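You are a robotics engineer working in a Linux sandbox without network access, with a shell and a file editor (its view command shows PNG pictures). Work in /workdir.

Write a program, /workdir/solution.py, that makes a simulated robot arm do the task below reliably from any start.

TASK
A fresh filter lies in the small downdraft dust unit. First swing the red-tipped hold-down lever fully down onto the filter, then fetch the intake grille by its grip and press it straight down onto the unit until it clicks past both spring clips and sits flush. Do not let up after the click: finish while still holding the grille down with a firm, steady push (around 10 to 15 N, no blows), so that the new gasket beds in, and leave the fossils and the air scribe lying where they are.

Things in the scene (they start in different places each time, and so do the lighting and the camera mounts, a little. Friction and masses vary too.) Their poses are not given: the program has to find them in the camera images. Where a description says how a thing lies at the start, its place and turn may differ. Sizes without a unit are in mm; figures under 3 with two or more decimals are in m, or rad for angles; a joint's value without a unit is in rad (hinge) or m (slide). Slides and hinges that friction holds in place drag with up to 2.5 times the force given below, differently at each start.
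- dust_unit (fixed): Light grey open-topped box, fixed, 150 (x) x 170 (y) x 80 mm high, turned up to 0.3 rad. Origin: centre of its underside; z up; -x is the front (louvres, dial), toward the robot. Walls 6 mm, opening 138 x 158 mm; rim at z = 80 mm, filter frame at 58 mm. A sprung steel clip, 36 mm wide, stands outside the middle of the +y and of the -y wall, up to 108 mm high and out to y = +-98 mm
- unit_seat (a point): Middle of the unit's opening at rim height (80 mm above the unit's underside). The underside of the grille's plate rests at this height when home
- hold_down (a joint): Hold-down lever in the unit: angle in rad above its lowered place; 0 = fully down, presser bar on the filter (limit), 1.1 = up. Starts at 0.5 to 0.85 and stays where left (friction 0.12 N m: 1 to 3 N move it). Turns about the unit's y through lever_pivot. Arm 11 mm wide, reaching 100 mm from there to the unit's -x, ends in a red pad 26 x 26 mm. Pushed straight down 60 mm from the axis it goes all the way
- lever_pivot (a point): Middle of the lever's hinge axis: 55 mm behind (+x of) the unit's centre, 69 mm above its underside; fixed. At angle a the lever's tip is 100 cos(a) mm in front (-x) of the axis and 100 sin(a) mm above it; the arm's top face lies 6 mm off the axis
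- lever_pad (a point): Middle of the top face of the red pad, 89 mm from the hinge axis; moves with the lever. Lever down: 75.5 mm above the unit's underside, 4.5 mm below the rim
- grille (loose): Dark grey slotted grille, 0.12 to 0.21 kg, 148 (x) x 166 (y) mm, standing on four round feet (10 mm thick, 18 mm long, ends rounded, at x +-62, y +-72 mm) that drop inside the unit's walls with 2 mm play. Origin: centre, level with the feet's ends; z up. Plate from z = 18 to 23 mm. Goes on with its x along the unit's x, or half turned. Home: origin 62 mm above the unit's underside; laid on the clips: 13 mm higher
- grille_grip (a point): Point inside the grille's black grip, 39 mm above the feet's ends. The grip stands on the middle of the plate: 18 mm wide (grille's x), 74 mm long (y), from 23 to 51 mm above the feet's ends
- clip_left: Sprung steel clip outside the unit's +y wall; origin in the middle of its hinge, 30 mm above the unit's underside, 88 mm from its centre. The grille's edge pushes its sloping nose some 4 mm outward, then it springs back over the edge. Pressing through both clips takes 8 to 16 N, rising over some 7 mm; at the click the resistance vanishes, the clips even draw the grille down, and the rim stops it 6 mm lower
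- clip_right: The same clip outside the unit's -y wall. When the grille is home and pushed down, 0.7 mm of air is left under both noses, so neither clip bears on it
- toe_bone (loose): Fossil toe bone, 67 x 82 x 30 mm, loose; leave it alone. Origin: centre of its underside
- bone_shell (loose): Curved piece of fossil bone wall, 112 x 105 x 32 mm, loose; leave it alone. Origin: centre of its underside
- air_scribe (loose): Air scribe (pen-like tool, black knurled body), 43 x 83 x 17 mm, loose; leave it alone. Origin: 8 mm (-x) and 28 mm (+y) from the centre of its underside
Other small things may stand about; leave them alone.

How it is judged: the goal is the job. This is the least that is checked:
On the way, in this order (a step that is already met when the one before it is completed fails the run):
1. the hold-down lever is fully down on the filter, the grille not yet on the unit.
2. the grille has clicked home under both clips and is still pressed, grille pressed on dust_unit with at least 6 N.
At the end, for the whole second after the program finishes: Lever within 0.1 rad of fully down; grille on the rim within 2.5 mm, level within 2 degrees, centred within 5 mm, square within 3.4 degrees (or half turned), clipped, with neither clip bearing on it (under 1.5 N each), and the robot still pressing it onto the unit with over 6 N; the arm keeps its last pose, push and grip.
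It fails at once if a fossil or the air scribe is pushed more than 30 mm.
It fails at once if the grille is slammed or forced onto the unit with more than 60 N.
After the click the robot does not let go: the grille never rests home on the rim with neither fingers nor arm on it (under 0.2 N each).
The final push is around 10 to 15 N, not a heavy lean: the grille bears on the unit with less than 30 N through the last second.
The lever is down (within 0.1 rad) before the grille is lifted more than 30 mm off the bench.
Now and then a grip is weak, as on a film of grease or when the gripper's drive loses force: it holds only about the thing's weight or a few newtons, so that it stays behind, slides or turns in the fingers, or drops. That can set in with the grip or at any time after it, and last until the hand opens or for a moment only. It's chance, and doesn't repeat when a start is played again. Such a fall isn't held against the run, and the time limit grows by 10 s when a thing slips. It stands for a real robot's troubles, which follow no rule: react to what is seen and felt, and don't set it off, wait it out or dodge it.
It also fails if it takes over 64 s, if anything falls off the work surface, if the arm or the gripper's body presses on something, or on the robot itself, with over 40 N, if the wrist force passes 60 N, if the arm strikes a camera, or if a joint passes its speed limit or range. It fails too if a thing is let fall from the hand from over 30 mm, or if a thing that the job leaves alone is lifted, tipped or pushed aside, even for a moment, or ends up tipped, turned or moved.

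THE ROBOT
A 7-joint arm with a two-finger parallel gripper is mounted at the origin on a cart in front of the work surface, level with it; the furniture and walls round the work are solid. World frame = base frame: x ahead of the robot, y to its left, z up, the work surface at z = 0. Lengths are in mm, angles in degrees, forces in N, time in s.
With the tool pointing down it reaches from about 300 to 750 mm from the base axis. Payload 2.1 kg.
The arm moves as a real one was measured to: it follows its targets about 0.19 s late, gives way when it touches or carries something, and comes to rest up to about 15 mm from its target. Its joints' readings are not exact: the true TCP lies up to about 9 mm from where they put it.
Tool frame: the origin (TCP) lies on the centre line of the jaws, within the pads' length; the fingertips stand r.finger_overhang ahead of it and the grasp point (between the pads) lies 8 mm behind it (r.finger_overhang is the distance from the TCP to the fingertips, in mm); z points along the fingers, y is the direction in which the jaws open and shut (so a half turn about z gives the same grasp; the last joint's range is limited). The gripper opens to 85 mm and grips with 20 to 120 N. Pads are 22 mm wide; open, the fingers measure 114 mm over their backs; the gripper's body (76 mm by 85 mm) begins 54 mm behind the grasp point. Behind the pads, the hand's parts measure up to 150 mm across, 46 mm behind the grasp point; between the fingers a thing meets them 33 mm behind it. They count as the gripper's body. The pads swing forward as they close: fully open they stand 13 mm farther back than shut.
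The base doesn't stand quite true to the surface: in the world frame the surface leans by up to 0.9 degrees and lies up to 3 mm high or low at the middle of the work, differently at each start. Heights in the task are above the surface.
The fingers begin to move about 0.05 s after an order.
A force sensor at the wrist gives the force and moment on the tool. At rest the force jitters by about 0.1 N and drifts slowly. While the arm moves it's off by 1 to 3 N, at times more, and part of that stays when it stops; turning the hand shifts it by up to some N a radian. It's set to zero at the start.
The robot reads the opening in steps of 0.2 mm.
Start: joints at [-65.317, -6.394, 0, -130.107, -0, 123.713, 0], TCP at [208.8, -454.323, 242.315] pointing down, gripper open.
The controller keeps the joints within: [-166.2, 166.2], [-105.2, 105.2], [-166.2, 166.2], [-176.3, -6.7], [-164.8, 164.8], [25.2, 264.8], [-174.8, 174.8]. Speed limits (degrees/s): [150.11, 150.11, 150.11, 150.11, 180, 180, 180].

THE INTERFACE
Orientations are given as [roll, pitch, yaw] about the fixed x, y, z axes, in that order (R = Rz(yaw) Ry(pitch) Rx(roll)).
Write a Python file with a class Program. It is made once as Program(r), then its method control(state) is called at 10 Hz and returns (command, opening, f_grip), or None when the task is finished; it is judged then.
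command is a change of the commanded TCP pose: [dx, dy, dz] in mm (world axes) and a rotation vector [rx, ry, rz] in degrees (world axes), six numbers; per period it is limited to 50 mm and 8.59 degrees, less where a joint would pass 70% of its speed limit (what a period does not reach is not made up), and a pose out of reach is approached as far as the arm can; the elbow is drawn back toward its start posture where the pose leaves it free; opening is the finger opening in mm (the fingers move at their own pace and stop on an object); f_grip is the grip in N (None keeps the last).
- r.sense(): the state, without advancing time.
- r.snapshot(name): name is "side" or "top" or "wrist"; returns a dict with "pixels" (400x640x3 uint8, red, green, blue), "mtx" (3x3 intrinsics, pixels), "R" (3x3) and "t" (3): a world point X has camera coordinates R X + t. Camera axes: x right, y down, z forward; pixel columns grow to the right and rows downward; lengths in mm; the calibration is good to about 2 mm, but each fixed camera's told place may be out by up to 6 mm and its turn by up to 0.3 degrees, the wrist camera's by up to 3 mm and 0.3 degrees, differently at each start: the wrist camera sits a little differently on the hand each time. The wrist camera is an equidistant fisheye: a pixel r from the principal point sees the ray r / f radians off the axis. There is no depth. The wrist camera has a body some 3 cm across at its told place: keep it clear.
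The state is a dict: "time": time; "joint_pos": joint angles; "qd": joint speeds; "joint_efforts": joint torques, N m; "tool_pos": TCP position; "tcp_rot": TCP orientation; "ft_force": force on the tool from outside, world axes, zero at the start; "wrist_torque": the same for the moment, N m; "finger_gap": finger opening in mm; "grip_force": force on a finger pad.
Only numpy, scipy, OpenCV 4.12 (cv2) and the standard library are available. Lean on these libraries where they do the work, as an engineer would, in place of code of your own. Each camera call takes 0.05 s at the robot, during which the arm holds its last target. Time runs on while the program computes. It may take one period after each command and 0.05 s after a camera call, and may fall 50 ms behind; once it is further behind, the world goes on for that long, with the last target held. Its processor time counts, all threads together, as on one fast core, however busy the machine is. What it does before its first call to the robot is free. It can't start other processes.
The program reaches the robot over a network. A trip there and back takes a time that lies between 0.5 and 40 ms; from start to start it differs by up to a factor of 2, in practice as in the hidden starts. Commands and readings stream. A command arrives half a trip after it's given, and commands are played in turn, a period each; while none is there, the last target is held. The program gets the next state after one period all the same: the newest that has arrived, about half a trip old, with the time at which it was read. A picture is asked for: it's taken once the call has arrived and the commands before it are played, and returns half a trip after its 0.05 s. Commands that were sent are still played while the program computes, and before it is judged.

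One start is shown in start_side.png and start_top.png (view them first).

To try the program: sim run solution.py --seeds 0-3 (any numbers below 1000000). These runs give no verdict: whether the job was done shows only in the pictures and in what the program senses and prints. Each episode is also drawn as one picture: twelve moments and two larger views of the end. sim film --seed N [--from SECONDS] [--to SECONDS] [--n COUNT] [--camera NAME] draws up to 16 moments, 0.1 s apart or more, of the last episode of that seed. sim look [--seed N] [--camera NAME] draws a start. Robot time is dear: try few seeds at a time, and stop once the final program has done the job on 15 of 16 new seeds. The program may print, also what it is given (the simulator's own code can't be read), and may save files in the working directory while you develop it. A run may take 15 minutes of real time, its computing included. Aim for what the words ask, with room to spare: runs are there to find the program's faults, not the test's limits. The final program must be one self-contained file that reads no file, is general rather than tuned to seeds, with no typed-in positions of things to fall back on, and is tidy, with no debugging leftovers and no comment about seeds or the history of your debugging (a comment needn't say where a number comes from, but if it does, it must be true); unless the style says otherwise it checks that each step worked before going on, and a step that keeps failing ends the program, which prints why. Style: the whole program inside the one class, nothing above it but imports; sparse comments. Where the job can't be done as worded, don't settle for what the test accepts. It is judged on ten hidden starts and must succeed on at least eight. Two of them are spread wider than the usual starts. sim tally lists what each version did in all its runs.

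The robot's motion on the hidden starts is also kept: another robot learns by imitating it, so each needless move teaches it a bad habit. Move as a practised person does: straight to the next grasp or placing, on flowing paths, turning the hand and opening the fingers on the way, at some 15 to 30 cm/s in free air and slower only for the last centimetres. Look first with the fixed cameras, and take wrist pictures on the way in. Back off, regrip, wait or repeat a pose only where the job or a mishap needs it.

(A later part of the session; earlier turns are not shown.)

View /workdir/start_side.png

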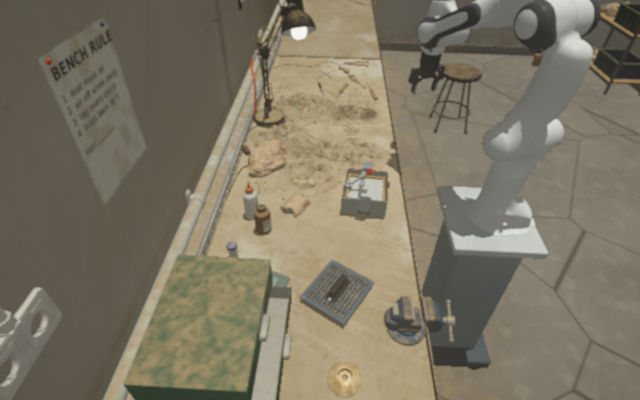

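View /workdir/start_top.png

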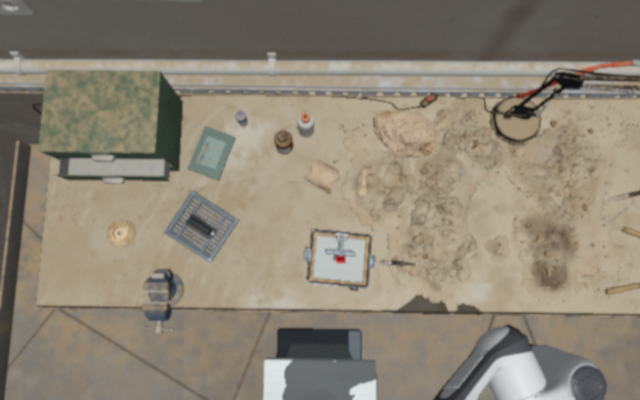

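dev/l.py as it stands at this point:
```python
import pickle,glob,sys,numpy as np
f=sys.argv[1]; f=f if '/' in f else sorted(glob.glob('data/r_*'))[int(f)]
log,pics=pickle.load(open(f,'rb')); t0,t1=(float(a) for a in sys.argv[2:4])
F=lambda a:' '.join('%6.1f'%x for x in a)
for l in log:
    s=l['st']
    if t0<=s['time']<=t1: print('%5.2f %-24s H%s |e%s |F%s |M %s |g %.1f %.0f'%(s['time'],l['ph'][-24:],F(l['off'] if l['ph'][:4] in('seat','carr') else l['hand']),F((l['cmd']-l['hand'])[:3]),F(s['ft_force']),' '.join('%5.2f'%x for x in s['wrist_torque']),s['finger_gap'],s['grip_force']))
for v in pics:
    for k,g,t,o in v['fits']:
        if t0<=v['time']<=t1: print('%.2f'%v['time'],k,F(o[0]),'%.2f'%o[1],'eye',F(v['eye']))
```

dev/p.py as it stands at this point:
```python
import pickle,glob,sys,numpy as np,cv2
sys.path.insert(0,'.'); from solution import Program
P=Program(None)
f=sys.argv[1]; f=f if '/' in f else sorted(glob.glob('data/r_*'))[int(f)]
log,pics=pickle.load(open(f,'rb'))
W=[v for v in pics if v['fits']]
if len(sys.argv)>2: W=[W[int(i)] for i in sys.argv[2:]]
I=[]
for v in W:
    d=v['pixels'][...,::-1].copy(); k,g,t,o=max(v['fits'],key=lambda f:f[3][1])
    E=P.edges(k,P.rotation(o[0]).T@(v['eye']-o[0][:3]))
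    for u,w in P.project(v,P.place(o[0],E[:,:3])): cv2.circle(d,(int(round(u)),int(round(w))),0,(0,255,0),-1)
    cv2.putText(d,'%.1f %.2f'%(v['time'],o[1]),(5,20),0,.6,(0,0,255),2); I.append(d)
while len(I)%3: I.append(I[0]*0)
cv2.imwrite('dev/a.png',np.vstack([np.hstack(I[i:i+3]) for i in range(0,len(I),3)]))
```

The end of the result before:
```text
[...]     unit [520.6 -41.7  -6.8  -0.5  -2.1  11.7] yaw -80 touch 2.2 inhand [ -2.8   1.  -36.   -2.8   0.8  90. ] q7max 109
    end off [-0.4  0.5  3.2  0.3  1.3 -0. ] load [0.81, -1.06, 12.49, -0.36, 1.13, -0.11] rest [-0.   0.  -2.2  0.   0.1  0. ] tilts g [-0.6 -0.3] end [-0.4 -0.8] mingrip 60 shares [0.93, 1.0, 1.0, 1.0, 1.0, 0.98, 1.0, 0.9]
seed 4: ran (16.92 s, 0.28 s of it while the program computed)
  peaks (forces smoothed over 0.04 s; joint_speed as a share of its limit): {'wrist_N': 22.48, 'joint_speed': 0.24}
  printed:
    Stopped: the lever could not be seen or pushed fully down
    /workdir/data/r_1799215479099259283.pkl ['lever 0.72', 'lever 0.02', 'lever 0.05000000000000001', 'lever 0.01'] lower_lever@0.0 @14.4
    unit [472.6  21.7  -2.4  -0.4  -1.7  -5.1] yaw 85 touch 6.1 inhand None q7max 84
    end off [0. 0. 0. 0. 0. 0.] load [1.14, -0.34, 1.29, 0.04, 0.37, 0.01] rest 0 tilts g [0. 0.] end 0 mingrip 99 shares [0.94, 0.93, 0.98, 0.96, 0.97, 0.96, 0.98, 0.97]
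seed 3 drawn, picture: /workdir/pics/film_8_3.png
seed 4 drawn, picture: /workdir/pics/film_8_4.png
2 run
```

```bash
cd /workdir; python3 dev/l.py data/r_1799215447316944919.pkl 2.5 99; echo; python3 dev/l.py data/r_1799215479099259283.pkl 2.5 9;  python3 dev/p.py data/r_1799215447316944919.pkl 0 1 4 7; cp dev/a.png dev/b.png; python3 dev/p.py data/r_1799215479099259283.pkl 0 1 3
```

View /workdir/dev/b.png

View /workdir/dev/a.png

```text
 2.54 lower_lever/glide        H 508.1  -39.5  238.0   -0.1    0.1  -65.4 |e  60.6   63.5   -3.7 |F  -0.4    0.6    0.2 |M  0.00 -0.01 -0.01 |g 0.0 0
 2.64 lower_lever/glide        H 525.1  -18.0  237.1   -0.2   -0.1  -65.3 |e  60.3   64.1   -3.3 |F   0.8    0.3    0.7 |M  0.01 -0.01 -0.00 |g 0.0 0
 2.74 lower_lever/arrive       H 542.6    3.7  236.2   -0.2   -0.5  -65.1 |e  55.3   59.0   -2.7 |F  -0.7   -0.5    2.4 |M  0.00  0.00 -0.01 |g 0.0 0
 2.84 lower_lever/arrive       H 560.6   25.6  235.4   -0.1   -1.0  -65.0 |e  45.7   48.2   -1.9 |F   0.8   -0.4    0.1 |M  0.00 -0.02 -0.01 |g 0.0 0
 2.94 _lever/swing_lever/glide H 576.7   47.1  234.2    0.1   -1.2  -64.9 |e  33.9   31.1   -5.0 |F  -0.3   -0.2    0.9 |M  0.05 -0.04  0.00 |g 0.0 0
 3.11 _lever/swing_lever/glide H 595.6   73.8  231.6    0.5   -1.0  -64.8 |e  15.2    2.3  -10.6 |F   1.0    0.6   -0.1 |M  0.12 -0.05  0.00 |g 0.0 0
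 3.21 _lever/swing_lever/glide H 601.9   79.7  229.2    0.7   -0.9  -64.9 |e   9.2   -6.8  -21.2 |F   1.0    0.5   -0.9 |M  0.06 -0.02  0.00 |g 0.0 0
 3.31 _lever/swing_lever/glide H 605.3   80.0  225.0    0.7   -0.6  -65.0 |e   6.3  -11.7  -34.7 |F   0.2    1.0    0.3 |M  0.04 -0.04  0.00 |g 0.0 0
 3.41 _lever/swing_lever/glide H 605.0   76.6  217.6    0.6   -0.0  -65.2 |e   7.4  -13.2  -45.0 |F   0.9   -0.0    0.8 |M  0.01 -0.05  0.00 |g 0.0 0
 3.51 _lever/swing_lever/glide H 605.3   71.9  207.3    0.4    0.6  -65.5 |e   7.9  -12.2  -50.0 |F  -1.0    0.1    1.1 |M  0.00 -0.02  0.00 |g 0.0 0
 3.61 _lever/swing_lever/glide H 607.0   67.0  192.7    0.4    0.7  -65.8 |e   6.6   -9.8  -48.1 |F   0.3    0.1   -0.9 |M -0.01 -0.05  0.01 |g 0.0 0
 3.71 _lever/swing_lever/glide H 608.3   62.4  175.0    0.3    0.8  -66.0 |e   4.7   -6.9  -39.9 |F   0.1   -0.2   -0.3 |M -0.02 -0.06  0.00 |g 0.0 0
 3.81 _lever/swing_lever/glide H 609.1   58.8  157.5    0.3    0.9  -66.1 |e   2.3   -4.3  -28.8 |F   0.5   -0.5   -0.4 |M -0.02 -0.06 -0.00 |g 0.0 0
 3.91 _lever/swing_lever/glide H 609.3   56.6  142.8    0.3    1.0  -66.1 |e  -0.6   -3.4  -19.9 |F  -1.1   -0.0   -1.2 |M -0.02 -0.06 -0.01 |g 0.0 0
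 4.01 _lever/swing_lever/glide H 609.2   55.5  132.6    0.3    0.9  -66.0 |e  -3.9   -4.0  -14.9 |F  -0.7    0.5    1.1 |M  0.01  0.11 -0.00 |g 0.0 1
 4.11 _lever/swing_lever/glide H 608.7   54.9  127.6    0.2    0.7  -65.8 |e  -6.8   -5.0  -15.4 |F  -0.5    0.3    2.7 |M  0.03  0.18  0.00 |g 0.0 1
 4.21 _lever/swing_lever/glide H 607.6   54.3  123.7    0.0    0.5  -65.5 |e  -9.2   -6.1  -17.2 |F  -0.4   -0.0    3.2 |M  0.04  0.22 -0.00 |g 0.0 1
 4.31 _lever/swing_lever/glide H 605.4   53.2  118.6   -0.1    0.3  -65.3 |e  -9.9   -6.4  -18.0 |F  -0.2    0.5    2.8 |M  0.17  0.31 -0.00 |g 0.0 1
 4.41 _lever/swing_lever/glide H 602.4   52.1  112.6   -0.2    0.2  -65.1 |e  -9.7   -6.6  -18.0 |F  -0.3    1.3    2.9 |M  0.32  0.04 -0.00 |g -0.0 1
 4.51 _lever/swing_lever/glide H 600.0   51.2  106.8   -0.3   -0.1  -64.9 |e  -9.7   -6.9  -18.3 |F   1.1    2.2    1.8 |M  0.49 -0.30 -0.02 |g -0.0 1
 4.61 lower_lever/swing_lever  H 598.1   50.4  101.7   -0.3   -0.5  -64.7 |e  -9.7   -7.1  -19.8 |F   2.1    1.6    1.9 |M  0.44 -0.42 -0.01 |g -0.0 1
 4.71 lower_lever/swing_lever  H 595.7   48.8   96.8   -0.4   -0.6  -64.6 |e  -8.9   -6.3  -20.0 |F   2.1    0.5    1.4 |M  0.41 -0.39 -0.00 |g -0.0 1
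 4.81 lower_lever/swing_lever  H 593.1   46.7   91.8   -0.5   -0.7  -64.6 |e  -7.3   -4.6  -18.5 |F   1.3    1.4    2.0 |M  0.34 -0.35 -0.01 |g -0.0 1
 4.91 lower_lever/swing_lever  H 590.5   44.7   86.5   -0.6   -0.6  -64.6 |e  -5.3   -2.5  -15.1 |F   1.0    1.0    1.6 |M  0.31 -0.31 -0.01 |g -0.0 1
 5.01 lower_lever/swing_lever  H 589.8   44.1   84.8   -0.6   -0.7  -64.6 |e  -5.0   -1.7  -15.4 |F  -0.4    1.2    5.6 |M  0.32  0.00  0.00 |g -0.0 2
 5.11 lower_lever/glide        H 589.8   44.1   84.6   -0.7   -0.7  -64.7 |e  -5.5   -1.6  -11.2 |F  -1.1    1.4   11.5 |M  0.38  0.41  0.00 |g -0.0 6
 5.27 lower_lever/glide        H 589.7   44.0   84.6   -0.6   -0.7  -64.7 |e  -6.0   -1.4   -3.3 |F  -0.8    1.5   11.7 |M  0.37  0.28  0.01 |g -0.0 6
 5.37 lower_lever/glide        H 589.7   44.0   84.7   -0.4   -0.7  -64.8 |e  -6.5   -1.2   10.6 |F   0.3    1.2    8.8 |M  0.32 -0.05  0.01 |g -0.0 4
 5.47 lower_lever/glide        H 589.7   43.9   84.9   -0.3   -0.6  -64.8 |e  -7.1   -1.0   31.3 |F   1.7    1.2    4.2 |M  0.31 -0.46 -0.00 |g -0.0 2
 5.57 grasp/glide              H 589.8   43.6   85.4   -0.0   -0.6  -64.9 |e  -9.5    6.7   46.6 |F   0.8    0.5   -0.2 |M  0.01 -0.02 -0.00 |g -0.0 0
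 5.67 grasp/glide              H 588.5   42.4   89.3    0.1   -0.3  -65.0 |e -11.9   22.5   53.4 |F   0.3   -0.6   -1.7 |M -0.02 -0.01 -0.00 |g 4.8 0
 5.77 grasp/glide              H 587.3   42.8  101.2    0.1   -0.1  -64.8 |e -16.0   43.7   46.8 |F   0.2   -0.3   -1.2 |M -0.07 -0.02  0.01 |g 19.5 0
 5.87 grasp/glide              H 586.1   48.4  117.9    0.0   -0.1  -63.9 |e -22.0   66.8   30.1 |F   0.7   -1.3    0.3 |M -0.11 -0.04  0.01 |g 34.6 0
 5.97 grasp/glide              H 583.7   62.1  133.4   -0.1   -0.3  -62.4 |e -26.7   81.6   14.7 |F  -1.2   -1.9    0.0 |M -0.12 -0.02  0.01 |g 45.7 0
 6.07 grasp/glide              H 580.0   85.5  143.4   -0.1   -0.5  -59.9 |e -30.0   86.7    4.9 |F   1.2   -2.4    3.1 |M -0.08 -0.05 -0.00 |g 46.0 0
 6.17 grasp/glide              H 573.6  116.0  146.6    0.1   -0.6  -56.9 |e -30.7   84.6    2.4 |F   1.2   -0.3    0.5 |M -0.02 -0.03  0.00 |g 46.0 0
 6.27 grasp/glide              H 564.6  148.3  145.7    0.3   -0.4  -53.7 |e -28.7   80.7    4.4 |F   0.6    0.5    1.3 |M  0.03 -0.03 -0.00 |g 46.0 0
 6.37 grasp/glide              H 554.6  179.1  145.3    0.5   -0.2  -50.6 |e -25.7   78.2    6.0 |F  -0.7    1.1   -1.5 |M  0.03  0.00  0.01 |g 46.0 0
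 6.47 grasp/glide              H 544.6  208.0  145.8    0.7   -0.1  -47.5 |e -21.0   70.6    3.5 |F   0.2    0.2   -0.8 |M  0.03 -0.01  0.00 |g 46.0 0
 6.57 grasp/glide              H 534.2  235.4  146.9    0.9   -0.1  -44.4 |e -14.1   57.5   -3.0 |F  -1.0    1.1    0.2 |M  0.02  0.01  0.01 |g 46.0 0
 6.67 grasp/glide              H 524.9  260.6  148.5    1.1   -0.2  -41.6 |e  -6.5   39.4  -13.8 |F  -0.8   -0.2    0.8 |M  0.06  0.03 -0.01 |g 46.0 0
 6.77 grasp/glide              H 517.9  281.0  148.3    1.1   -0.2  -39.3 |e   0.6   19.0  -26.3 |F  -0.5    0.8    1.0 |M  0.09  0.03  0.02 |g 46.0 0
 6.87 grasp/glide              H 512.5  294.1  144.1    1.0   -0.0  -37.7 |e   6.8    5.2  -33.8 |F   0.6    1.9    0.6 |M  0.10  0.02  0.00 |g 46.0 0
 7.03 grasp/glide              H 507.4  300.0  130.0    0.5    1.0  -36.7 |e  14.0   -2.0  -30.2 |F  -0.4    0.8    0.1 |M  0.06  0.02 -0.00 |g 46.0 0
 7.12 grasp/glide              H 508.4  298.2  120.3    0.4    1.3  -36.6 |e  16.9   -2.1  -29.8 |F  -0.4    1.6    0.8 |M  0.03 -0.02  0.01 |g 46.0 0
 7.22 grasp/glide              H 510.8  295.4  110.3    0.3    1.3  -36.5 |e  20.4   -1.2  -27.8 |F  -0.1   -0.3   -0.9 |M  0.01 -0.03  0.01 |g 46.0 0
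 7.33 grasp/glide              H 513.7  292.7  100.2    0.3    1.3  -36.4 |e  22.7   -0.4  -25.5 |F  -0.5   -0.6    0.2 |M  0.00 -0.03  0.00 |g 46.0 0
 7.42 grasp/glide              H 517.5  290.5   90.8    0.2    1.1  -36.2 |e  22.7    0.5  -23.3 |F   0.0    0.2   -0.1 |M  0.02 -0.01  0.00 |g 46.0 0
 7.58 grasp/glide              H 524.6  287.9   78.3   -0.0    0.7  -35.9 |e  18.0    2.2  -17.4 |F  -0.1    0.2   -0.2 |M  0.02 -0.03  0.00 |g 46.0 0
 7.68 grasp/glide              H 528.2  287.1   72.6   -0.1    0.6  -35.7 |e  16.1    2.8  -17.6 |F   0.2   -0.8    0.3 |M  0.03 -0.02  0.01 |g 46.0 0
 7.78 grasp/glide              H 531.4  286.3   67.3   -0.2    0.4  -35.5 |e  13.4    3.8  -17.5 |F   0.0   -0.5    0.7 |M  0.02 -0.01  0.01 |g 46.0 0
 7.88 grasp/glide              H 533.9  285.8   61.7   -0.2    0.2  -35.3 |e  11.4    4.8  -17.1 |F   0.4    0.5   -0.2 |M  0.02 -0.02  0.01 |g 46.0 0
 7.98 grasp                    H 535.4  285.6   55.9   -0.2    0.1  -35.2 |e  10.2    5.2  -15.3 |F   0.0    0.2    0.7 |M  0.01 -0.01  0.01 |g 46.0 0
 8.08 grasp                    H 536.2  285.9   50.2   -0.3    0.1  -35.1 |e   9.5    5.2  -12.3 |F  -0.1    0.5    0.2 |M  0.02 -0.01  0.00 |g 46.0 0
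 8.18 grasp                    H 536.7  286.4   45.1   -0.3   -0.0  -35.0 |e   9.1    4.9   -8.6 |F   0.3    0.3   -0.3 |M  0.02 -0.01  0.01 |g 46.0 0
 8.28 grasp                    H 537.0  286.9   40.9   -0.4   -0.1  -34.9 |e   8.8    4.5   -4.5 |F  -0.3    0.6    0.2 |M  0.03 -0.00  0.01 |g 46.0 0
 8.38 grasp                    H 537.4  287.2   38.1   -0.5   -0.2  -34.9 |e   8.4    4.2   -1.6 |F   0.0    0.2    0.4 |M  0.03  0.00  0.00 |g 46.0 0
 8.48 grasp                    H 537.9  287.2   36.6   -0.6   -0.3  -34.8 |e   8.0    4.2   -0.2 |F   0.3    0.5   -0.5 |M  0.04  0.01  0.01 |g 41.2 0
 8.58 grasp                    H 538.3  287.0   36.3   -0.7   -0.4  -34.8 |e   7.5    4.3    0.1 |F   0.2    0.5   -0.1 |M  0.03  0.01  0.01 |g 26.5 0
 8.68 carry/bring/glide        H  19.1  239.9  -56.4    0.4    1.8   31.0 |e   6.4    4.4    3.0 |F   0.3    0.6   -0.5 |M  0.09  0.04  0.01 |g 17.0 61
 8.84 carry/bring/glide        H  19.4  239.7  -56.4    0.2    1.8   31.1 |e   5.9    4.4    9.2 |F  -0.1    0.1    0.6 |M  0.14  0.17  0.02 |g 17.0 61
 8.94 carry/bring/glide        H  19.7  239.6  -56.2    0.1    1.7   31.2 |e   5.4    4.3   18.9 |F  -0.5    0.3   -0.2 |M  0.14  0.18  0.02 |g 17.0 61
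 9.04 carry/bring/glide        H  20.6  239.4  -55.7    0.1    1.6   31.2 |e   4.4    4.0   31.4 |F   0.1    0.1   -1.8 |M  0.03  0.05 -0.00 |g 17.0 60
 9.14 carry/bring/glide        H  22.8  239.4  -54.0    0.2    1.4   31.2 |e   1.9    3.0   44.8 |F  -0.0    0.5   -1.7 |M  0.03  0.05  0.01 |g 17.0 60
 9.24 carry/bring/glide        H  26.5  239.5  -48.7    0.3    0.9   31.2 |e  -2.4    1.0   56.6 |F   0.8    0.5   -1.8 |M  0.05  0.02  0.00 |g 17.0 60
 9.34 carry/bring/glide        H  29.0  239.3  -38.6    0.4    0.7   31.1 |e  -6.1   -0.5   65.5 |F  -0.1   -0.2   -2.3 |M  0.03  0.03  0.01 |g 17.0 60
 9.44 carry/bring/glide        H  30.1  238.9  -23.6    0.4    0.7   31.1 |e  -8.9   -1.5   71.6 |F  -0.1    0.7   -1.2 |M  0.03  0.03  0.01 |g 17.0 60
 9.54 carry/bring/glide        H  30.0  238.3   -4.9    0.3    0.3   31.0 |e  -8.7   -7.6   68.8 |F   0.3    0.7   -1.5 |M  0.03  0.02  0.01 |g 17.0 60
 9.71 carry/bring/glide        H  28.4  237.7   29.1    0.1    0.5   30.9 |e  -4.4  -18.7   45.4 |F   0.6    0.8    0.5 |M  0.06  0.02  0.01 |g 17.0 60
 9.81 carry/bring/glide        H  26.6  236.2   44.6    0.1    0.5   30.6 |e   2.4  -34.4   35.3 |F   0.8    0.2    0.3 |M  0.11  0.07  0.01 |g 17.0 60
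 9.91 carry/bring/glide        H  24.3  230.4   56.7    0.0    0.7   29.8 |e   9.9  -51.5   23.3 |F  -0.3    1.2   -1.4 |M  0.12  0.09  0.00 |g 17.0 60
10.01 carry/bring/glide        H  22.8  218.7   66.0   -0.1    0.8   28.5 |e  14.2  -63.1   14.0 |F  -0.1    1.5   -0.7 |M  0.14  0.09  0.00 |g 17.0 60
10.11 carry/bring/glide        H  22.3  200.5   71.6   -0.2    0.8   26.5 |e  15.0  -69.0    8.4 |F   0.5    1.4    0.1 |M  0.14  0.05  0.01 |g 17.0 60
10.21 carry/bring/glide        H  20.8  176.4   72.9   -0.3    0.8   23.9 |e  14.2  -69.1    7.1 |F   0.5    0.3    0.8 |M  0.09  0.04  0.00 |g 17.0 60
10.31 carry/bring/glide        H  17.4  149.6   71.7   -0.3    1.0   21.1 |e  13.8  -66.0    8.7 |F   2.4   -1.4   -1.0 |M  0.05  0.00  0.01 |g 17.0 60
10.41 carry/bring/glide        H  13.4  123.1   70.2   -0.3    1.2   18.1 |e  14.1  -62.8   10.8 |F   0.5   -0.6   -2.1 |M  0.02 -0.01 -0.00 |g 17.0 60
10.51 carry/bring/glide        H   9.7   98.1   69.8   -0.4    1.3   15.0 |e  14.9  -61.1   11.9 |F   1.6   -1.7   -2.0 |M  0.03 -0.03  0.01 |g 17.0 60
10.61 carry/bring/glide        H   5.4   74.7   69.7   -0.4    1.4   11.9 |e  15.0  -54.9   10.3 |F   1.3   -0.1   -2.0 |M  0.04 -0.01  0.01 |g 17.0 60
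10.71 carry/bring/glide        H   0.5   52.0   69.7   -0.3    1.4    8.8 |e  14.2  -43.5    6.2 |F  -0.1   -0.7   -0.0 |M  0.02  0.00 -0.00 |g 17.0 60
10.81 carry/bring/glide        H  -4.1   30.8   70.4   -0.3    1.3    6.0 |e  11.9  -27.8   -1.2 |F  -0.9    0.6   -1.8 |M -0.03 -0.03  0.00 |g 17.0 60
10.91 seat/enter/bring/glide   H  -8.0   13.7   70.6   -0.1    2.5    3.8 |e   9.0  -10.4  -10.8 |F   0.8   -0.2   -0.3 |M -0.07 -0.04 -0.00 |g 17.0 60
11.07 seat/enter/bring/glide   H -13.3   -0.2   68.5    0.1    2.6    1.8 |e   8.2    4.7  -17.5 |F  -0.7   -0.8   -0.6 |M -0.08 -0.02  0.00 |g 17.0 60
11.17 seat/enter               H -13.8   -1.8   64.8    0.2    2.7    1.3 |e   8.2    6.6  -19.4 |F  -0.2   -0.5   -1.0 |M -0.03  0.02 -0.00 |g 17.0 60
11.27 seat/enter               H -11.9   -1.9   58.7    0.1    2.5    1.2 |e   7.4    6.6  -16.4 |F   0.5    0.0   -0.9 |M  0.03 -0.01 -0.00 |g 17.0 60
11.37 seat/enter               H -10.0   -1.9   50.7    0.0    2.3    1.1 |e   7.0    6.9  -10.0 |F   0.6    0.4   -0.8 |M  0.02 -0.02 -0.00 |g 17.0 60
11.47 seat/enter               H  -8.5   -1.6   43.2   -0.0    2.0    1.0 |e   7.1    7.0   -2.6 |F   0.6   -0.2   -2.3 |M  0.03  0.01  0.00 |g 17.0 60
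11.57 seat/enter               H  -6.8   -1.1   38.1   -0.1    1.7    0.8 |e   7.0    6.6    2.4 |F  -0.2   -0.2   -2.0 |M  0.03  0.03  0.01 |g 17.0 60
11.67 seat/enter               H  -4.9   -0.4   36.1   -0.1    1.3    0.7 |e   6.6    5.7    4.4 |F  -0.4   -0.4   -1.9 |M  0.03  0.03 -0.01 |g 17.0 60
11.77 seat/enter               H  -2.8    0.1   36.2   -0.1    0.9    0.5 |e   5.6    4.7    1.8 |F   0.1    0.1   -1.2 |M  0.03  0.05  0.00 |g 17.0 60
11.87 seat/enter               H  -0.9    0.1   36.7   -0.1    0.5    0.3 |e   4.3    4.0   -1.2 |F  -0.3    0.1   -1.0 |M  0.02  0.05 -0.01 |g 17.0 60
11.97 seat/enter               H   0.4   -0.0   36.6   -0.1    0.2    0.2 |e   3.2    3.7   -3.6 |F   0.4   -0.4   -1.2 |M  0.01  0.04 -0.01 |g 17.0 60
12.07 seat/enter               H   0.6   -0.0   35.6   -0.0    0.0    0.1 |e   2.9    3.6   -5.1 |F   0.2    0.1   -1.4 |M -0.00  0.05 -0.00 |g 17.0 60
12.17 seat/enter               H   0.3    0.0   33.7   -0.0   -0.1   -0.0 |e   3.2    3.7   -5.7 |F  -0.0    0.3   -1.5 |M  0.00  0.06 -0.00 |g 17.0 60
12.27 seat/enter               H  -0.1    0.1   31.1    0.0   -0.1   -0.1 |e   3.7    3.8   -5.6 |F   0.0    0.4   -1.6 |M -0.01  0.07 -0.00 |g 17.0 60
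12.37 seat/enter               H  -0.4    0.3   28.4    0.1   -0.1   -0.1 |e   4.1    3.8   -5.4 |F  -0.1   -0.2   -1.5 |M  0.01  0.07 -0.00 |g 17.0 60
12.47 seat/enter               H  -0.6    0.5   25.7    0.1   -0.1   -0.1 |e   4.4    3.7   -5.2 |F  -0.2    0.2   -0.9 |M -0.01  0.08  0.01 |g 17.0 60
12.57 seat/enter               H  -0.6    0.7   23.1    0.1   -0.1   -0.1 |e   4.5    3.5   -5.1 |F   0.1    0.1   -1.0 |M -0.01  0.07  0.00 |g 17.0 60
12.67 seat/press               H  -0.4    0.9   20.6    0.2   -0.1   -0.1 |e   4.5    3.3   -4.4 |F   0.2   -0.0   -0.7 |M -0.02  0.06  0.00 |g 17.0 60
12.77 seat/press               H  -0.0   -0.1   19.1    0.1   -0.2   -0.2 |e   3.7    4.1   -4.5 |F  -0.1   -0.9   -0.3 |M -0.10  0.00 -0.00 |g 17.0 60
12.87 seat/press               H   0.0   -0.8   17.5    0.1   -0.2   -0.3 |e   3.2    4.9   -4.6 |F   0.9   -1.3   -0.3 |M -0.30 -0.07  0.02 |g 17.0 60
< truncated lines 101-105 >
... 61
13.47 seat/press               H   1.0   -1.0   13.3    0.2   -0.4   -0.3 |e   0.5    5.7  -13.1 |F   0.0   -2.1    4.7 |M -0.45  0.12  0.02 |g 17.0 61
13.57 seat/press               H   1.3   -0.7   12.7    0.2   -0.4   -0.3 |e  -0.0    5.1  -14.8 |F   0.1   -2.2    5.4 |M -0.48  0.11  0.02 |g 17.0 61
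13.67 seat/press               H   1.5   -0.7   12.2    0.2   -0.5   -0.3 |e  -0.7    4.8  -15.9 |F   0.4   -2.1    5.9 |M -0.47  0.11  0.02 |g 17.0 61
13.77 seat/press               H   1.7   -0.8   11.5    0.2   -0.5   -0.3 |e  -1.3    4.6  -17.0 |F   0.3   -2.0    6.8 |M -0.46  0.11  0.03 |g 17.0 61
13.87 seat/press               H   1.9   -0.8   10.9    0.2   -0.5   -0.3 |e  -2.0    4.3  -18.0 |F   0.4   -1.9    7.3 |M -0.44  0.11  0.02 |g 17.0 62
13.97 seat/press               H   2.0   -0.9   10.4    0.2   -0.5   -0.2 |e  -2.6    4.1  -19.1 |F   0.1   -1.8    7.8 |M -0.42  0.08 -0.00 |g 17.0 62
14.07 seat/press               H   2.0   -1.0    9.7    0.1   -0.5   -0.1 |e  -3.2    4.0  -20.2 |F   0.4   -1.8    6.7 |M -0.50 -0.08 -0.02 |g 17.0 62
14.17 seat/press               H   1.3   -0.4    6.8    0.1   -0.4   -0.0 |e  -2.5    3.1  -19.5 |F   2.5   -3.3    0.1 |M -1.22 -0.56 -0.06 |g 17.0 60
14.27 seat/press               H   0.8   -0.2    3.3    0.0   -0.2    0.0 |e  -1.8    3.0  -16.3 |F   2.1   -0.9   10.0 |M -0.71  0.89 -0.15 |g 17.0 64
14.37 seat/press               H   0.8   -0.2    3.3   -0.0   -0.2   -0.0 |e  -1.5    3.0  -16.7 |F   2.0   -0.8    9.9 |M -0.63  0.96 -0.15 |g 17.0 64
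14.47 seat/press               H   0.8   -0.2    3.3   -0.1   -0.2   -0.0 |e  -1.3    3.0  -17.0 |F   2.0   -0.6   10.0 |M -0.61  0.94 -0.15 |g 17.0 64
14.57 seat/press               H   0.8   -0.3    3.3   -0.1   -0.2   -0.0 |e  -1.0    3.0  -17.3 |F   1.9   -0.8   10.4 |M -0.60  0.95 -0.15 |g 17.0 64
14.67 seat/press               H   0.8   -0.3    3.3   -0.1   -0.2   -0.0 |e  -0.7    3.0  -17.4 |F   2.1   -0.7   10.6 |M -0.60  0.95 -0.14 |g 17.0 64
14.77 seat/press               H   0.8   -0.3    3.3   -0.1   -0.2   -0.0 |e  -0.4    3.0  -17.5 |F   2.1   -0.7   10.9 |M -0.59  0.96 -0.15 |g 17.0 64
14.87 seat/press               H   0.8   -0.2    3.3   -0.1   -0.2   -0.0 |e  -0.2    3.0  -17.5 |F   1.7   -0.7   11.1 |M -0.60  1.02 -0.14 |g 17.0 64
14.97 seat/press               H   0.8   -0.3    3.3   -0.1   -0.2   -0.0 |e  -0.1    3.0  -17.5 |F   1.5   -0.8   11.3 |M -0.60  1.06 -0.15 |g 17.0 64
15.07 seat/press               H   0.7   -0.3    3.2   -0.1   -0.1   -0.0 |e   0.0    3.0  -17.5 |F   1.4   -0.8   11.3 |M -0.59  1.06 -0.15 |g 17.0 64
15.17                          H 616.7   59.4  100.3   -0.5   -2.9  -65.7 |e   0.0    3.0  -17.5 |F   1.1   -1.0   11.1 |M -0.57  1.04 -0.15 |g 17.0 63
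15.32                          H 616.7   59.4  100.3   -0.5   -2.9  -65.7 |e   0.0    3.0  -17.5 |F   0.9   -0.9   11.0 |M -0.55  1.04 -0.13 |g 17.0 63
15.43                          H 616.7   59.4  100.3   -0.5   -2.9  -65.7 |e   0.0    3.0  -17.5 |F   0.9   -1.0   11.2 |M -0.56  1.05 -0.14 |g 17.0 63
15.53                          H 616.7   59.4  100.3   -0.5   -2.9  -65.7 |e   0.0    3.0  -17.5 |F   0.8   -0.9   11.1 |M -0.57  1.04 -0.14 |g 17.0 63
15.62                          H 616.7   59.4  100.3   -0.5   -2.9  -65.7 |e   0.0    3.0  -17.5 |F   0.9   -1.0   11.1 |M -0.57  1.05 -0.14 |g 17.0 63
15.72                          H 616.7   59.4  100.3   -0.5   -2.9  -65.7 |e   0.0    3.0  -17.5 |F   0.8   -1.1   11.1 |M -0.57  1.04 -0.14 |g 17.0 63
15.82                          H 616.7   59.4  100.3   -0.5   -2.9  -65.7 |e   0.0    3.0  -17.5 |F   0.8   -0.9   11.1 |M -0.55  1.06 -0.14 |g 17.0 63
15.93                          H 616.7   59.4  100.3   -0.5   -2.9  -65.7 |e   0.0    3.0  -17.5 |F   0.7   -0.9   11.1 |M -0.57  1.05 -0.14 |g 17.0 63
16.02                          H 616.7   59.4  100.3   -0.5   -2.9  -65.7 |e   0.0    3.0  -17.5 |F   0.7   -1.0   11.2 |M -0.56  1.05 -0.14 |g 17.0 63
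16.12                          H 616.7   59.4  100.3   -0.5   -2.9  -65.7 |e   0.0    3.0  -17.5 |F   0.7   -1.0   11.2 |M -0.56  1.05 -0.13 |g 17.0 63
16.23                          H 616.7   59.4  100.3   -0.5   -2.9  -65.7 |e   0.0    3.0  -17.5 |F   0.6   -0.9   11.2 |M -0.56  1.06 -0.14 |g 17.0 63
16.32                          H 616.7   59.4  100.3   -0.5   -2.9  -65.7 |e   0.0    3.0  -17.5 |F   0.9   -1.0   11.2 |M -0.56  1.04 -0.13 |g 17.0 63
16.43                          H 616.7   59.4  100.3   -0.5   -2.9  -65.7 |e   0.0    3.0  -17.5 |F   0.8   -1.0   11.0 |M -0.56  1.05 -0.14 |g 17.0 63
2.94 unit  619.8   58.9   -5.4    0.2   -1.0   24.2 0.97 eye  547.5  118.5  364.8
5.11 unit  617.7   60.8   -5.2   -0.5   -1.4   24.3 0.87 eye  560.2  115.3  214.6
6.87 grille  538.3  286.2   -3.8   -0.4   -0.3   54.8 1.00 eye  455.5  342.0  275.6
7.42 grille  537.1  286.9   -3.8   -0.3   -0.2   54.9 1.00 eye  462.4  338.0  222.4
8.68 grille  536.4  287.4   -3.3   -0.9    0.4   55.3 1.00 eye  478.9  335.3  166.7
9.54 grille  545.7  290.7   50.0   -0.4   -0.9   55.2 1.00 eye  485.5  337.8  219.2
10.91 grille  601.8   69.9  127.0   -1.6    0.8   27.9 1.00 eye  570.5  140.5  296.3
15.17 grille  615.9   61.5   60.1   -0.5   -0.1   24.3 0.94 eye  583.4  130.8  229.4

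 2.59 lower_lever/arrive       H 427.0  -23.7  238.5   -0.5    0.2   67.2 |e  35.3   49.6   -3.4 |F   0.1   -0.5   -0.4 |M -0.00  0.05  0.01 |g 0.0 0
 2.69 _lever/swing_lever/glide H 437.9   -2.0  237.5   -0.2    0.2   73.5 |e  27.7   33.0   -7.8 |F   1.5    0.8    0.6 |M  0.02  0.02  0.01 |g 0.0 0
 2.84 _lever/swing_lever/glide H 450.1   22.1  234.9    0.3    0.4   80.0 |e  16.1    7.7  -15.0 |F   1.8    2.2    0.1 |M  0.05  0.01  0.02 |g 0.0 0
 2.94 _lever/swing_lever/glide H 455.0   29.6  232.1    0.5    0.5   82.4 |e  12.1   -1.7  -27.1 |F   1.3    2.7    0.7 |M -0.00  0.01  0.01 |g 0.0 0
 3.04 _lever/swing_lever/glide H 458.2   32.2  226.8    0.6    0.5   83.6 |e  10.2   -6.9  -41.6 |F   0.8    0.5   -0.6 |M -0.04  0.05  0.01 |g 0.0 0
 3.14 _lever/swing_lever/glide H 461.4   31.8  218.6    0.6    0.5   84.1 |e   8.2   -9.0  -50.1 |F   0.7    1.6    1.5 |M -0.04  0.02  0.01 |g 0.0 0
 3.24 _lever/swing_lever/glide H 464.3   29.4  205.4    0.6    0.3   84.3 |e   6.2   -8.9  -50.5 |F   1.4    0.9   -0.1 |M -0.05  0.02  0.01 |g 0.0 0
 3.34 _lever/swing_lever/glide H 465.8   26.1  187.7    0.5    0.4   84.3 |e   3.9   -6.9  -43.1 |F   1.8   -0.3    0.3 |M -0.08  0.02  0.01 |g 0.0 0
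 3.44 _lever/swing_lever/glide H 466.5   23.0  169.5    0.5    0.5   84.5 |e   1.1   -4.2  -31.6 |F   2.7   -0.1   -0.1 |M -0.08  0.03  0.01 |g 0.0 0
 3.54 _lever/swing_lever/glide H 466.7   20.8  153.9    0.5    0.7   84.6 |e  -2.5   -2.0  -22.1 |F   1.2    0.3   -0.6 |M -0.09  0.02  0.01 |g 0.0 0
 3.64 _lever/swing_lever/glide H 467.0   19.9  143.6    0.4    0.7   84.8 |e  -7.5   -0.8  -17.7 |F   0.5    1.4    2.4 |M  0.01  0.19  0.01 |g 0.0 2
 3.74 _lever/swing_lever/glide H 466.9   19.9  138.9    0.4    0.4   85.0 |e -12.1   -0.4  -19.2 |F   0.7    0.3    4.4 |M -0.01  0.25  0.01 |g 0.0 2
 3.84 _lever/swing_lever/glide H 464.7   20.2  135.2    0.3    0.2   85.2 |e -14.5   -0.5  -22.0 |F  -0.2    0.4    5.5 |M -0.02  0.34  0.01 |g 0.0 2
 3.94 _lever/swing_lever/glide H 461.0   20.7  130.1    0.2    0.1   85.4 |e -14.6   -0.7  -23.9 |F   0.5    0.4    3.3 |M  0.02  0.07  0.02 |g 0.0 2
 4.04 _lever/swing_lever/glide H 457.3   21.2  124.4    0.1   -0.2   85.6 |e -14.3   -1.0  -25.4 |F   1.9    0.2    1.6 |M  0.08 -0.34  0.00 |g -0.0 2
 4.14 _lever/swing_lever/glide H 454.1   21.6  118.5    0.1   -0.6   85.8 |e -14.2   -1.3  -26.8 |F   2.8    0.5    1.9 |M  0.12 -0.52  0.00 |g -0.0 1
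 4.24 lower_lever/swing_lever  H 451.4   22.0  112.1    0.1   -0.8   85.9 |e -13.8   -1.6  -27.7 |F   3.5    0.4    1.4 |M  0.17 -0.69 -0.00 |g -0.0 1
 4.34 lower_lever/swing_lever  H 449.1   22.3  105.4    0.1   -1.0   85.8 |e -13.5   -1.9  -26.5 |F   3.9    1.1    1.6 |M  0.17 -0.80  0.00 |g -0.0 1
 4.44 lower_lever/swing_lever  H 446.9   22.4   98.5    0.1   -1.0   85.7 |e -13.0   -2.0  -23.4 |F   3.9    0.4    2.2 |M  0.13 -0.72  0.01 |g -0.0 1
 4.54 lower_lever/swing_lever  H 444.4   22.2   91.7    0.0   -0.9   85.5 |e -11.6   -1.9  -18.6 |F   3.5    1.3    1.8 |M  0.10 -0.65  0.01 |g -0.0 1
 4.64 lower_lever/glide        H 443.6   22.1   89.6   -0.0   -0.9   85.4 |e -11.2   -1.7  -12.3 |F   1.2    0.4    7.9 |M -0.03 -0.02  0.01 |g -0.0 4
 4.80 lower_lever/glide        H 443.6   22.1   89.6   -0.1   -1.0   85.2 |e -10.8   -1.3   -4.3 |F   1.2    0.8   12.0 |M  0.10 -0.01  0.02 |g -0.0 6
 4.90 lower_lever/glide        H 443.6   22.1   89.6   -0.1   -1.0   85.2 |e  -9.6   -0.8    8.5 |F   1.7    0.9    9.8 |M  0.10 -0.12  0.02 |g -0.0 5
 5.00 lower_lever/glide        H 443.7   22.1   89.8   -0.1   -1.0   85.2 |e  -7.3    0.0   27.9 |F   2.1    0.9    4.9 |M  0.08 -0.29  0.03 |g -0.0 2
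 5.10 lower_lever/glide        H 442.2   21.9   90.2   -0.1   -0.7   85.2 |e  -2.8    1.1   47.6 |F   1.4    1.1   -0.7 |M -0.04  0.01  0.01 |g -0.0 0
 5.20 lower_lever/glide        H 438.5   21.2   93.9   -0.3    0.3   85.1 |e   5.1    3.0   64.1 |F   0.2    0.2   -2.3 |M -0.06  0.12  0.01 |g 0.0 0
 5.30 lower_lever/glide        H 439.4   20.6  106.5   -0.5    0.9   85.2 |e   8.5    4.8   71.7 |F   0.4    0.8   -1.2 |M -0.05  0.06  0.01 |g 0.0 0
 5.40 lower_lever/glide        H 443.9   20.5  126.5   -0.8    0.9   85.2 |e   8.2    6.3   71.9 |F   0.2   -0.1   -1.1 |M -0.05  0.04  0.02 |g 0.0 0
 5.50 lower_lever/arrive       H 449.1   21.1  149.7   -0.9    0.7   85.1 |e   6.0    6.7   63.9 |F   1.1    0.4   -0.7 |M -0.04  0.03  0.01 |g 0.0 0
 5.60 lower_lever/arrive       H 453.5   22.3  172.9   -1.0    0.4   85.0 |e   3.7    6.4   50.8 |F   1.9    0.8    0.4 |M -0.03  0.03  0.02 |g 0.0 0
 5.70 lower_lever/arrive       H 457.0   23.7  193.7   -0.9    0.0   85.0 |e   1.5    5.8   35.2 |F   1.6   -0.3    2.0 |M -0.03  0.03  0.00 |g 0.0 0
 5.80 lower_lever/arrive       H 459.3   24.8  209.8   -0.9   -0.2   84.9 |e  -0.5    5.1   19.3 |F   1.4    0.4    1.9 |M -0.03  0.04 -0.00 |g 0.0 0
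 5.90 lower_lever/arrive       H 460.8   25.7  220.1   -0.8   -0.3   84.8 |e  -1.4    4.6    9.3 |F   0.4   -0.2    0.9 |M -0.03  0.05  0.01 |g 0.0 0
 6.00 lower_lever/arrive       H 461.6   26.4  224.5   -0.7   -0.4   84.8 |e  -1.8    4.3    5.6 |F   0.8   -0.0    0.5 |M -0.03  0.06  0.02 |g 0.0 0
 6.10 lower_lever/arrive       H 461.5   26.7  225.1   -0.5   -0.3   84.7 |e  -1.1    4.2    6.4 |F   0.7    0.5   -0.1 |M -0.04  0.06  0.01 |g 0.0 0
 6.20 lower_lever/arrive       H 461.0   26.9  225.0   -0.4   -0.2   84.6 |e   0.0    4.3    8.6 |F   0.9    0.5   -0.1 |M -0.05  0.04  0.01 |g 0.0 0
 6.30 lower_lever/arrive       H 460.8   27.1  225.3   -0.3   -0.1   84.6 |e   1.0    4.3   10.4 |F   0.6    0.2   -0.1 |M -0.05  0.05  0.00 |g 0.0 0
 6.40 _lever/swing_lever/glide H 461.1   27.4  226.5   -0.2   -0.0   84.6 |e   0.5    3.9    6.8 |F   1.0    0.0   -0.0 |M -0.06  0.05  0.00 |g 0.0 0
 6.55 _lever/swing_lever/glide H 462.2   27.8  229.3   -0.1    0.0   84.5 |e  -1.8    3.2   -3.2 |F   1.2    0.3    0.2 |M -0.07  0.04  0.01 |g 0.0 0
 6.65 _lever/swing_lever/glide H 462.7   28.0  230.0   -0.1   -0.0   84.5 |e  -4.6    2.5  -16.4 |F   0.7    0.2    0.1 |M -0.06  0.05  0.01 |g 0.0 0
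 6.75 _lever/swing_lever/glide H 462.4   28.0  229.1   -0.1    0.1   84.5 |e  -7.6    1.8  -32.6 |F   0.6    0.4    0.6 |M -0.05  0.02  0.01 |g 0.0 0
 6.85 _lever/swing_lever/glide H 459.9   27.8  224.3   -0.1    0.7   84.6 |e  -8.1    1.2  -45.1 |F   0.9    0.7    0.7 |M -0.05  0.04  0.01 |g 0.0 0
 6.95 _lever/swing_lever/glide H 456.8   27.3  213.8   -0.0    1.1   84.7 |e  -8.0    0.9  -51.7 |F   1.8    1.2    2.0 |M -0.05  0.01  0.00 |g 0.0 0
 7.05 _lever/swing_lever/glide H 453.8   26.8  198.0    0.0    1.2   84.8 |e  -8.1    0.8  -52.9 |F   1.1    0.3    0.8 |M -0.05  0.01  0.02 |g 0.0 0
 7.15 _lever/swing_lever/glide H 450.4   26.2  179.4    0.1    1.2   84.9 |e  -7.7    0.6  -51.5 |F   1.2   -0.7   -0.5 |M -0.06  0.01  0.01 |g 0.0 0
 7.25 _lever/swing_lever/glide H 446.9   25.6  160.7    0.2    1.2   85.0 |e  -6.4    0.5  -47.4 |F   0.7    0.1   -0.6 |M -0.07  0.02  0.01 |g 0.0 0
 7.35 _lever/swing_lever/glide H 443.5   25.1  142.8    0.3    1.1   85.0 |e  -4.3    0.5  -41.8 |F   1.5   -0.4    0.0 |M -0.06  0.03  0.01 |g 0.0 0
 7.45 _lever/swing_lever/glide H 440.3   24.7  126.3    0.3    1.0   85.0 |e  -1.6    0.6  -33.6 |F   0.4    0.6   -0.3 |M -0.06  0.03  0.01 |g 0.0 0
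 7.55 _lever/swing_lever/glide H 437.8   24.4  112.0    0.4    0.8   85.0 |e   1.4    0.7  -23.3 |F   1.0    0.2    0.4 |M -0.07  0.05  0.01 |g 0.0 0
 7.65 _lever/swing_lever/glide H 436.2   24.2  100.4    0.5    0.7   85.0 |e   3.5    0.5  -14.2 |F   0.6    1.5    0.1 |M -0.07  0.04  0.01 |g 0.0 0
 7.75 lower_lever/swing_lever  H 435.7   24.2   92.2    0.5    0.7   84.9 |e   4.5    0.3   -8.5 |F   0.9    0.1   -0.5 |M -0.07  0.05  0.00 |g 0.0 0
 7.85 lower_lever/glide        H 436.1   24.2   89.9    0.5    0.5   84.9 |e   5.4    0.1   -1.9 |F  -3.8    0.1    6.3 |M -0.13  1.40  0.01 |g -0.0 3
 8.01 lower_lever/glide        H 436.1   24.2   89.9    0.5    0.4   84.9 |e   7.4    0.0    6.3 |F  -3.4    0.3    8.5 |M -0.14  1.26  0.00 |g -0.0 4
 8.11 lower_lever/glide        H 436.2   24.2   90.0    0.5    0.4   84.9 |e  10.4    0.2   19.6 |F  -3.2    0.2    5.8 |M -0.13  1.17  0.01 |g -0.0 3
 8.21 lower_lever/glide        H 436.5   24.3   90.3    0.5    0.4   84.9 |e  14.0    0.6   38.6 |F   0.8    0.1   -0.5 |M -0.07  0.08  0.01 |g -0.0 0
 8.31 lower_lever/glide        H 440.5   24.7   93.4    0.5   -0.1   85.0 |e  13.3    0.6   55.0 |F   1.2    0.8   -0.6 |M -0.07  0.12  0.01 |g 0.0 0
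 8.41 lower_lever/glide        H 446.9   25.3  102.5    0.5   -0.7   85.0 |e   9.7    0.4   65.5 |F  -1.1    0.0   -1.3 |M -0.07  0.06  0.00 |g 0.0 0
 8.51 lower_lever/glide        H 452.8   26.0  118.1    0.5   -0.9   85.1 |e   6.2    0.1   69.4 |F  -1.6    0.4   -1.6 |M -0.07  0.07  0.00 |g 0.0 0
 8.61 lower_lever/glide        H 457.9   26.7  138.5    0.5   -1.0   85.2 |e   3.4   -0.1   68.4 |F   0.6   -0.8   -0.9 |M -0.06  0.05  0.00 |g 0.0 0
 8.71 lower_lever/arrive       H 461.5   27.3  160.7    0.5   -1.1   85.3 |e   1.1   -0.4   60.8 |F   1.2    1.0   -0.1 |M -0.06  0.06  0.02 |g 0.0 0
 8.81 lower_lever/arrive       H 463.9   27.9  182.5    0.4   -1.1   85.4 |e  -0.6   -0.8   48.8 |F   1.4    0.8    0.5 |M -0.07  0.06  0.00 |g 0.0 0
 8.91 lower_lever/arrive       H 465.4   28.4  202.1    0.4   -1.2   85.4 |e  -2.1   -1.3   34.0 |F   1.4    1.4    0.3 |M -0.08  0.07  0.01 |g 0.0 0
2.69 unit  473.5   19.3   -2.1    0.3   -1.4   -5.3 0.94 eye  412.7  -72.1  369.0
4.64 unit  472.0   22.3   -2.4   -0.1   -1.8   -5.0 0.93 eye  430.8  -52.2  220.6
6.40 unit  474.3   18.8   -2.9   -0.4   -1.5   -5.5 0.98 eye  449.4  -46.3  358.0
7.85 unit  472.5   21.8   -2.5   -0.3   -1.7   -5.1 0.96 eye  426.0  -51.3  220.6
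```

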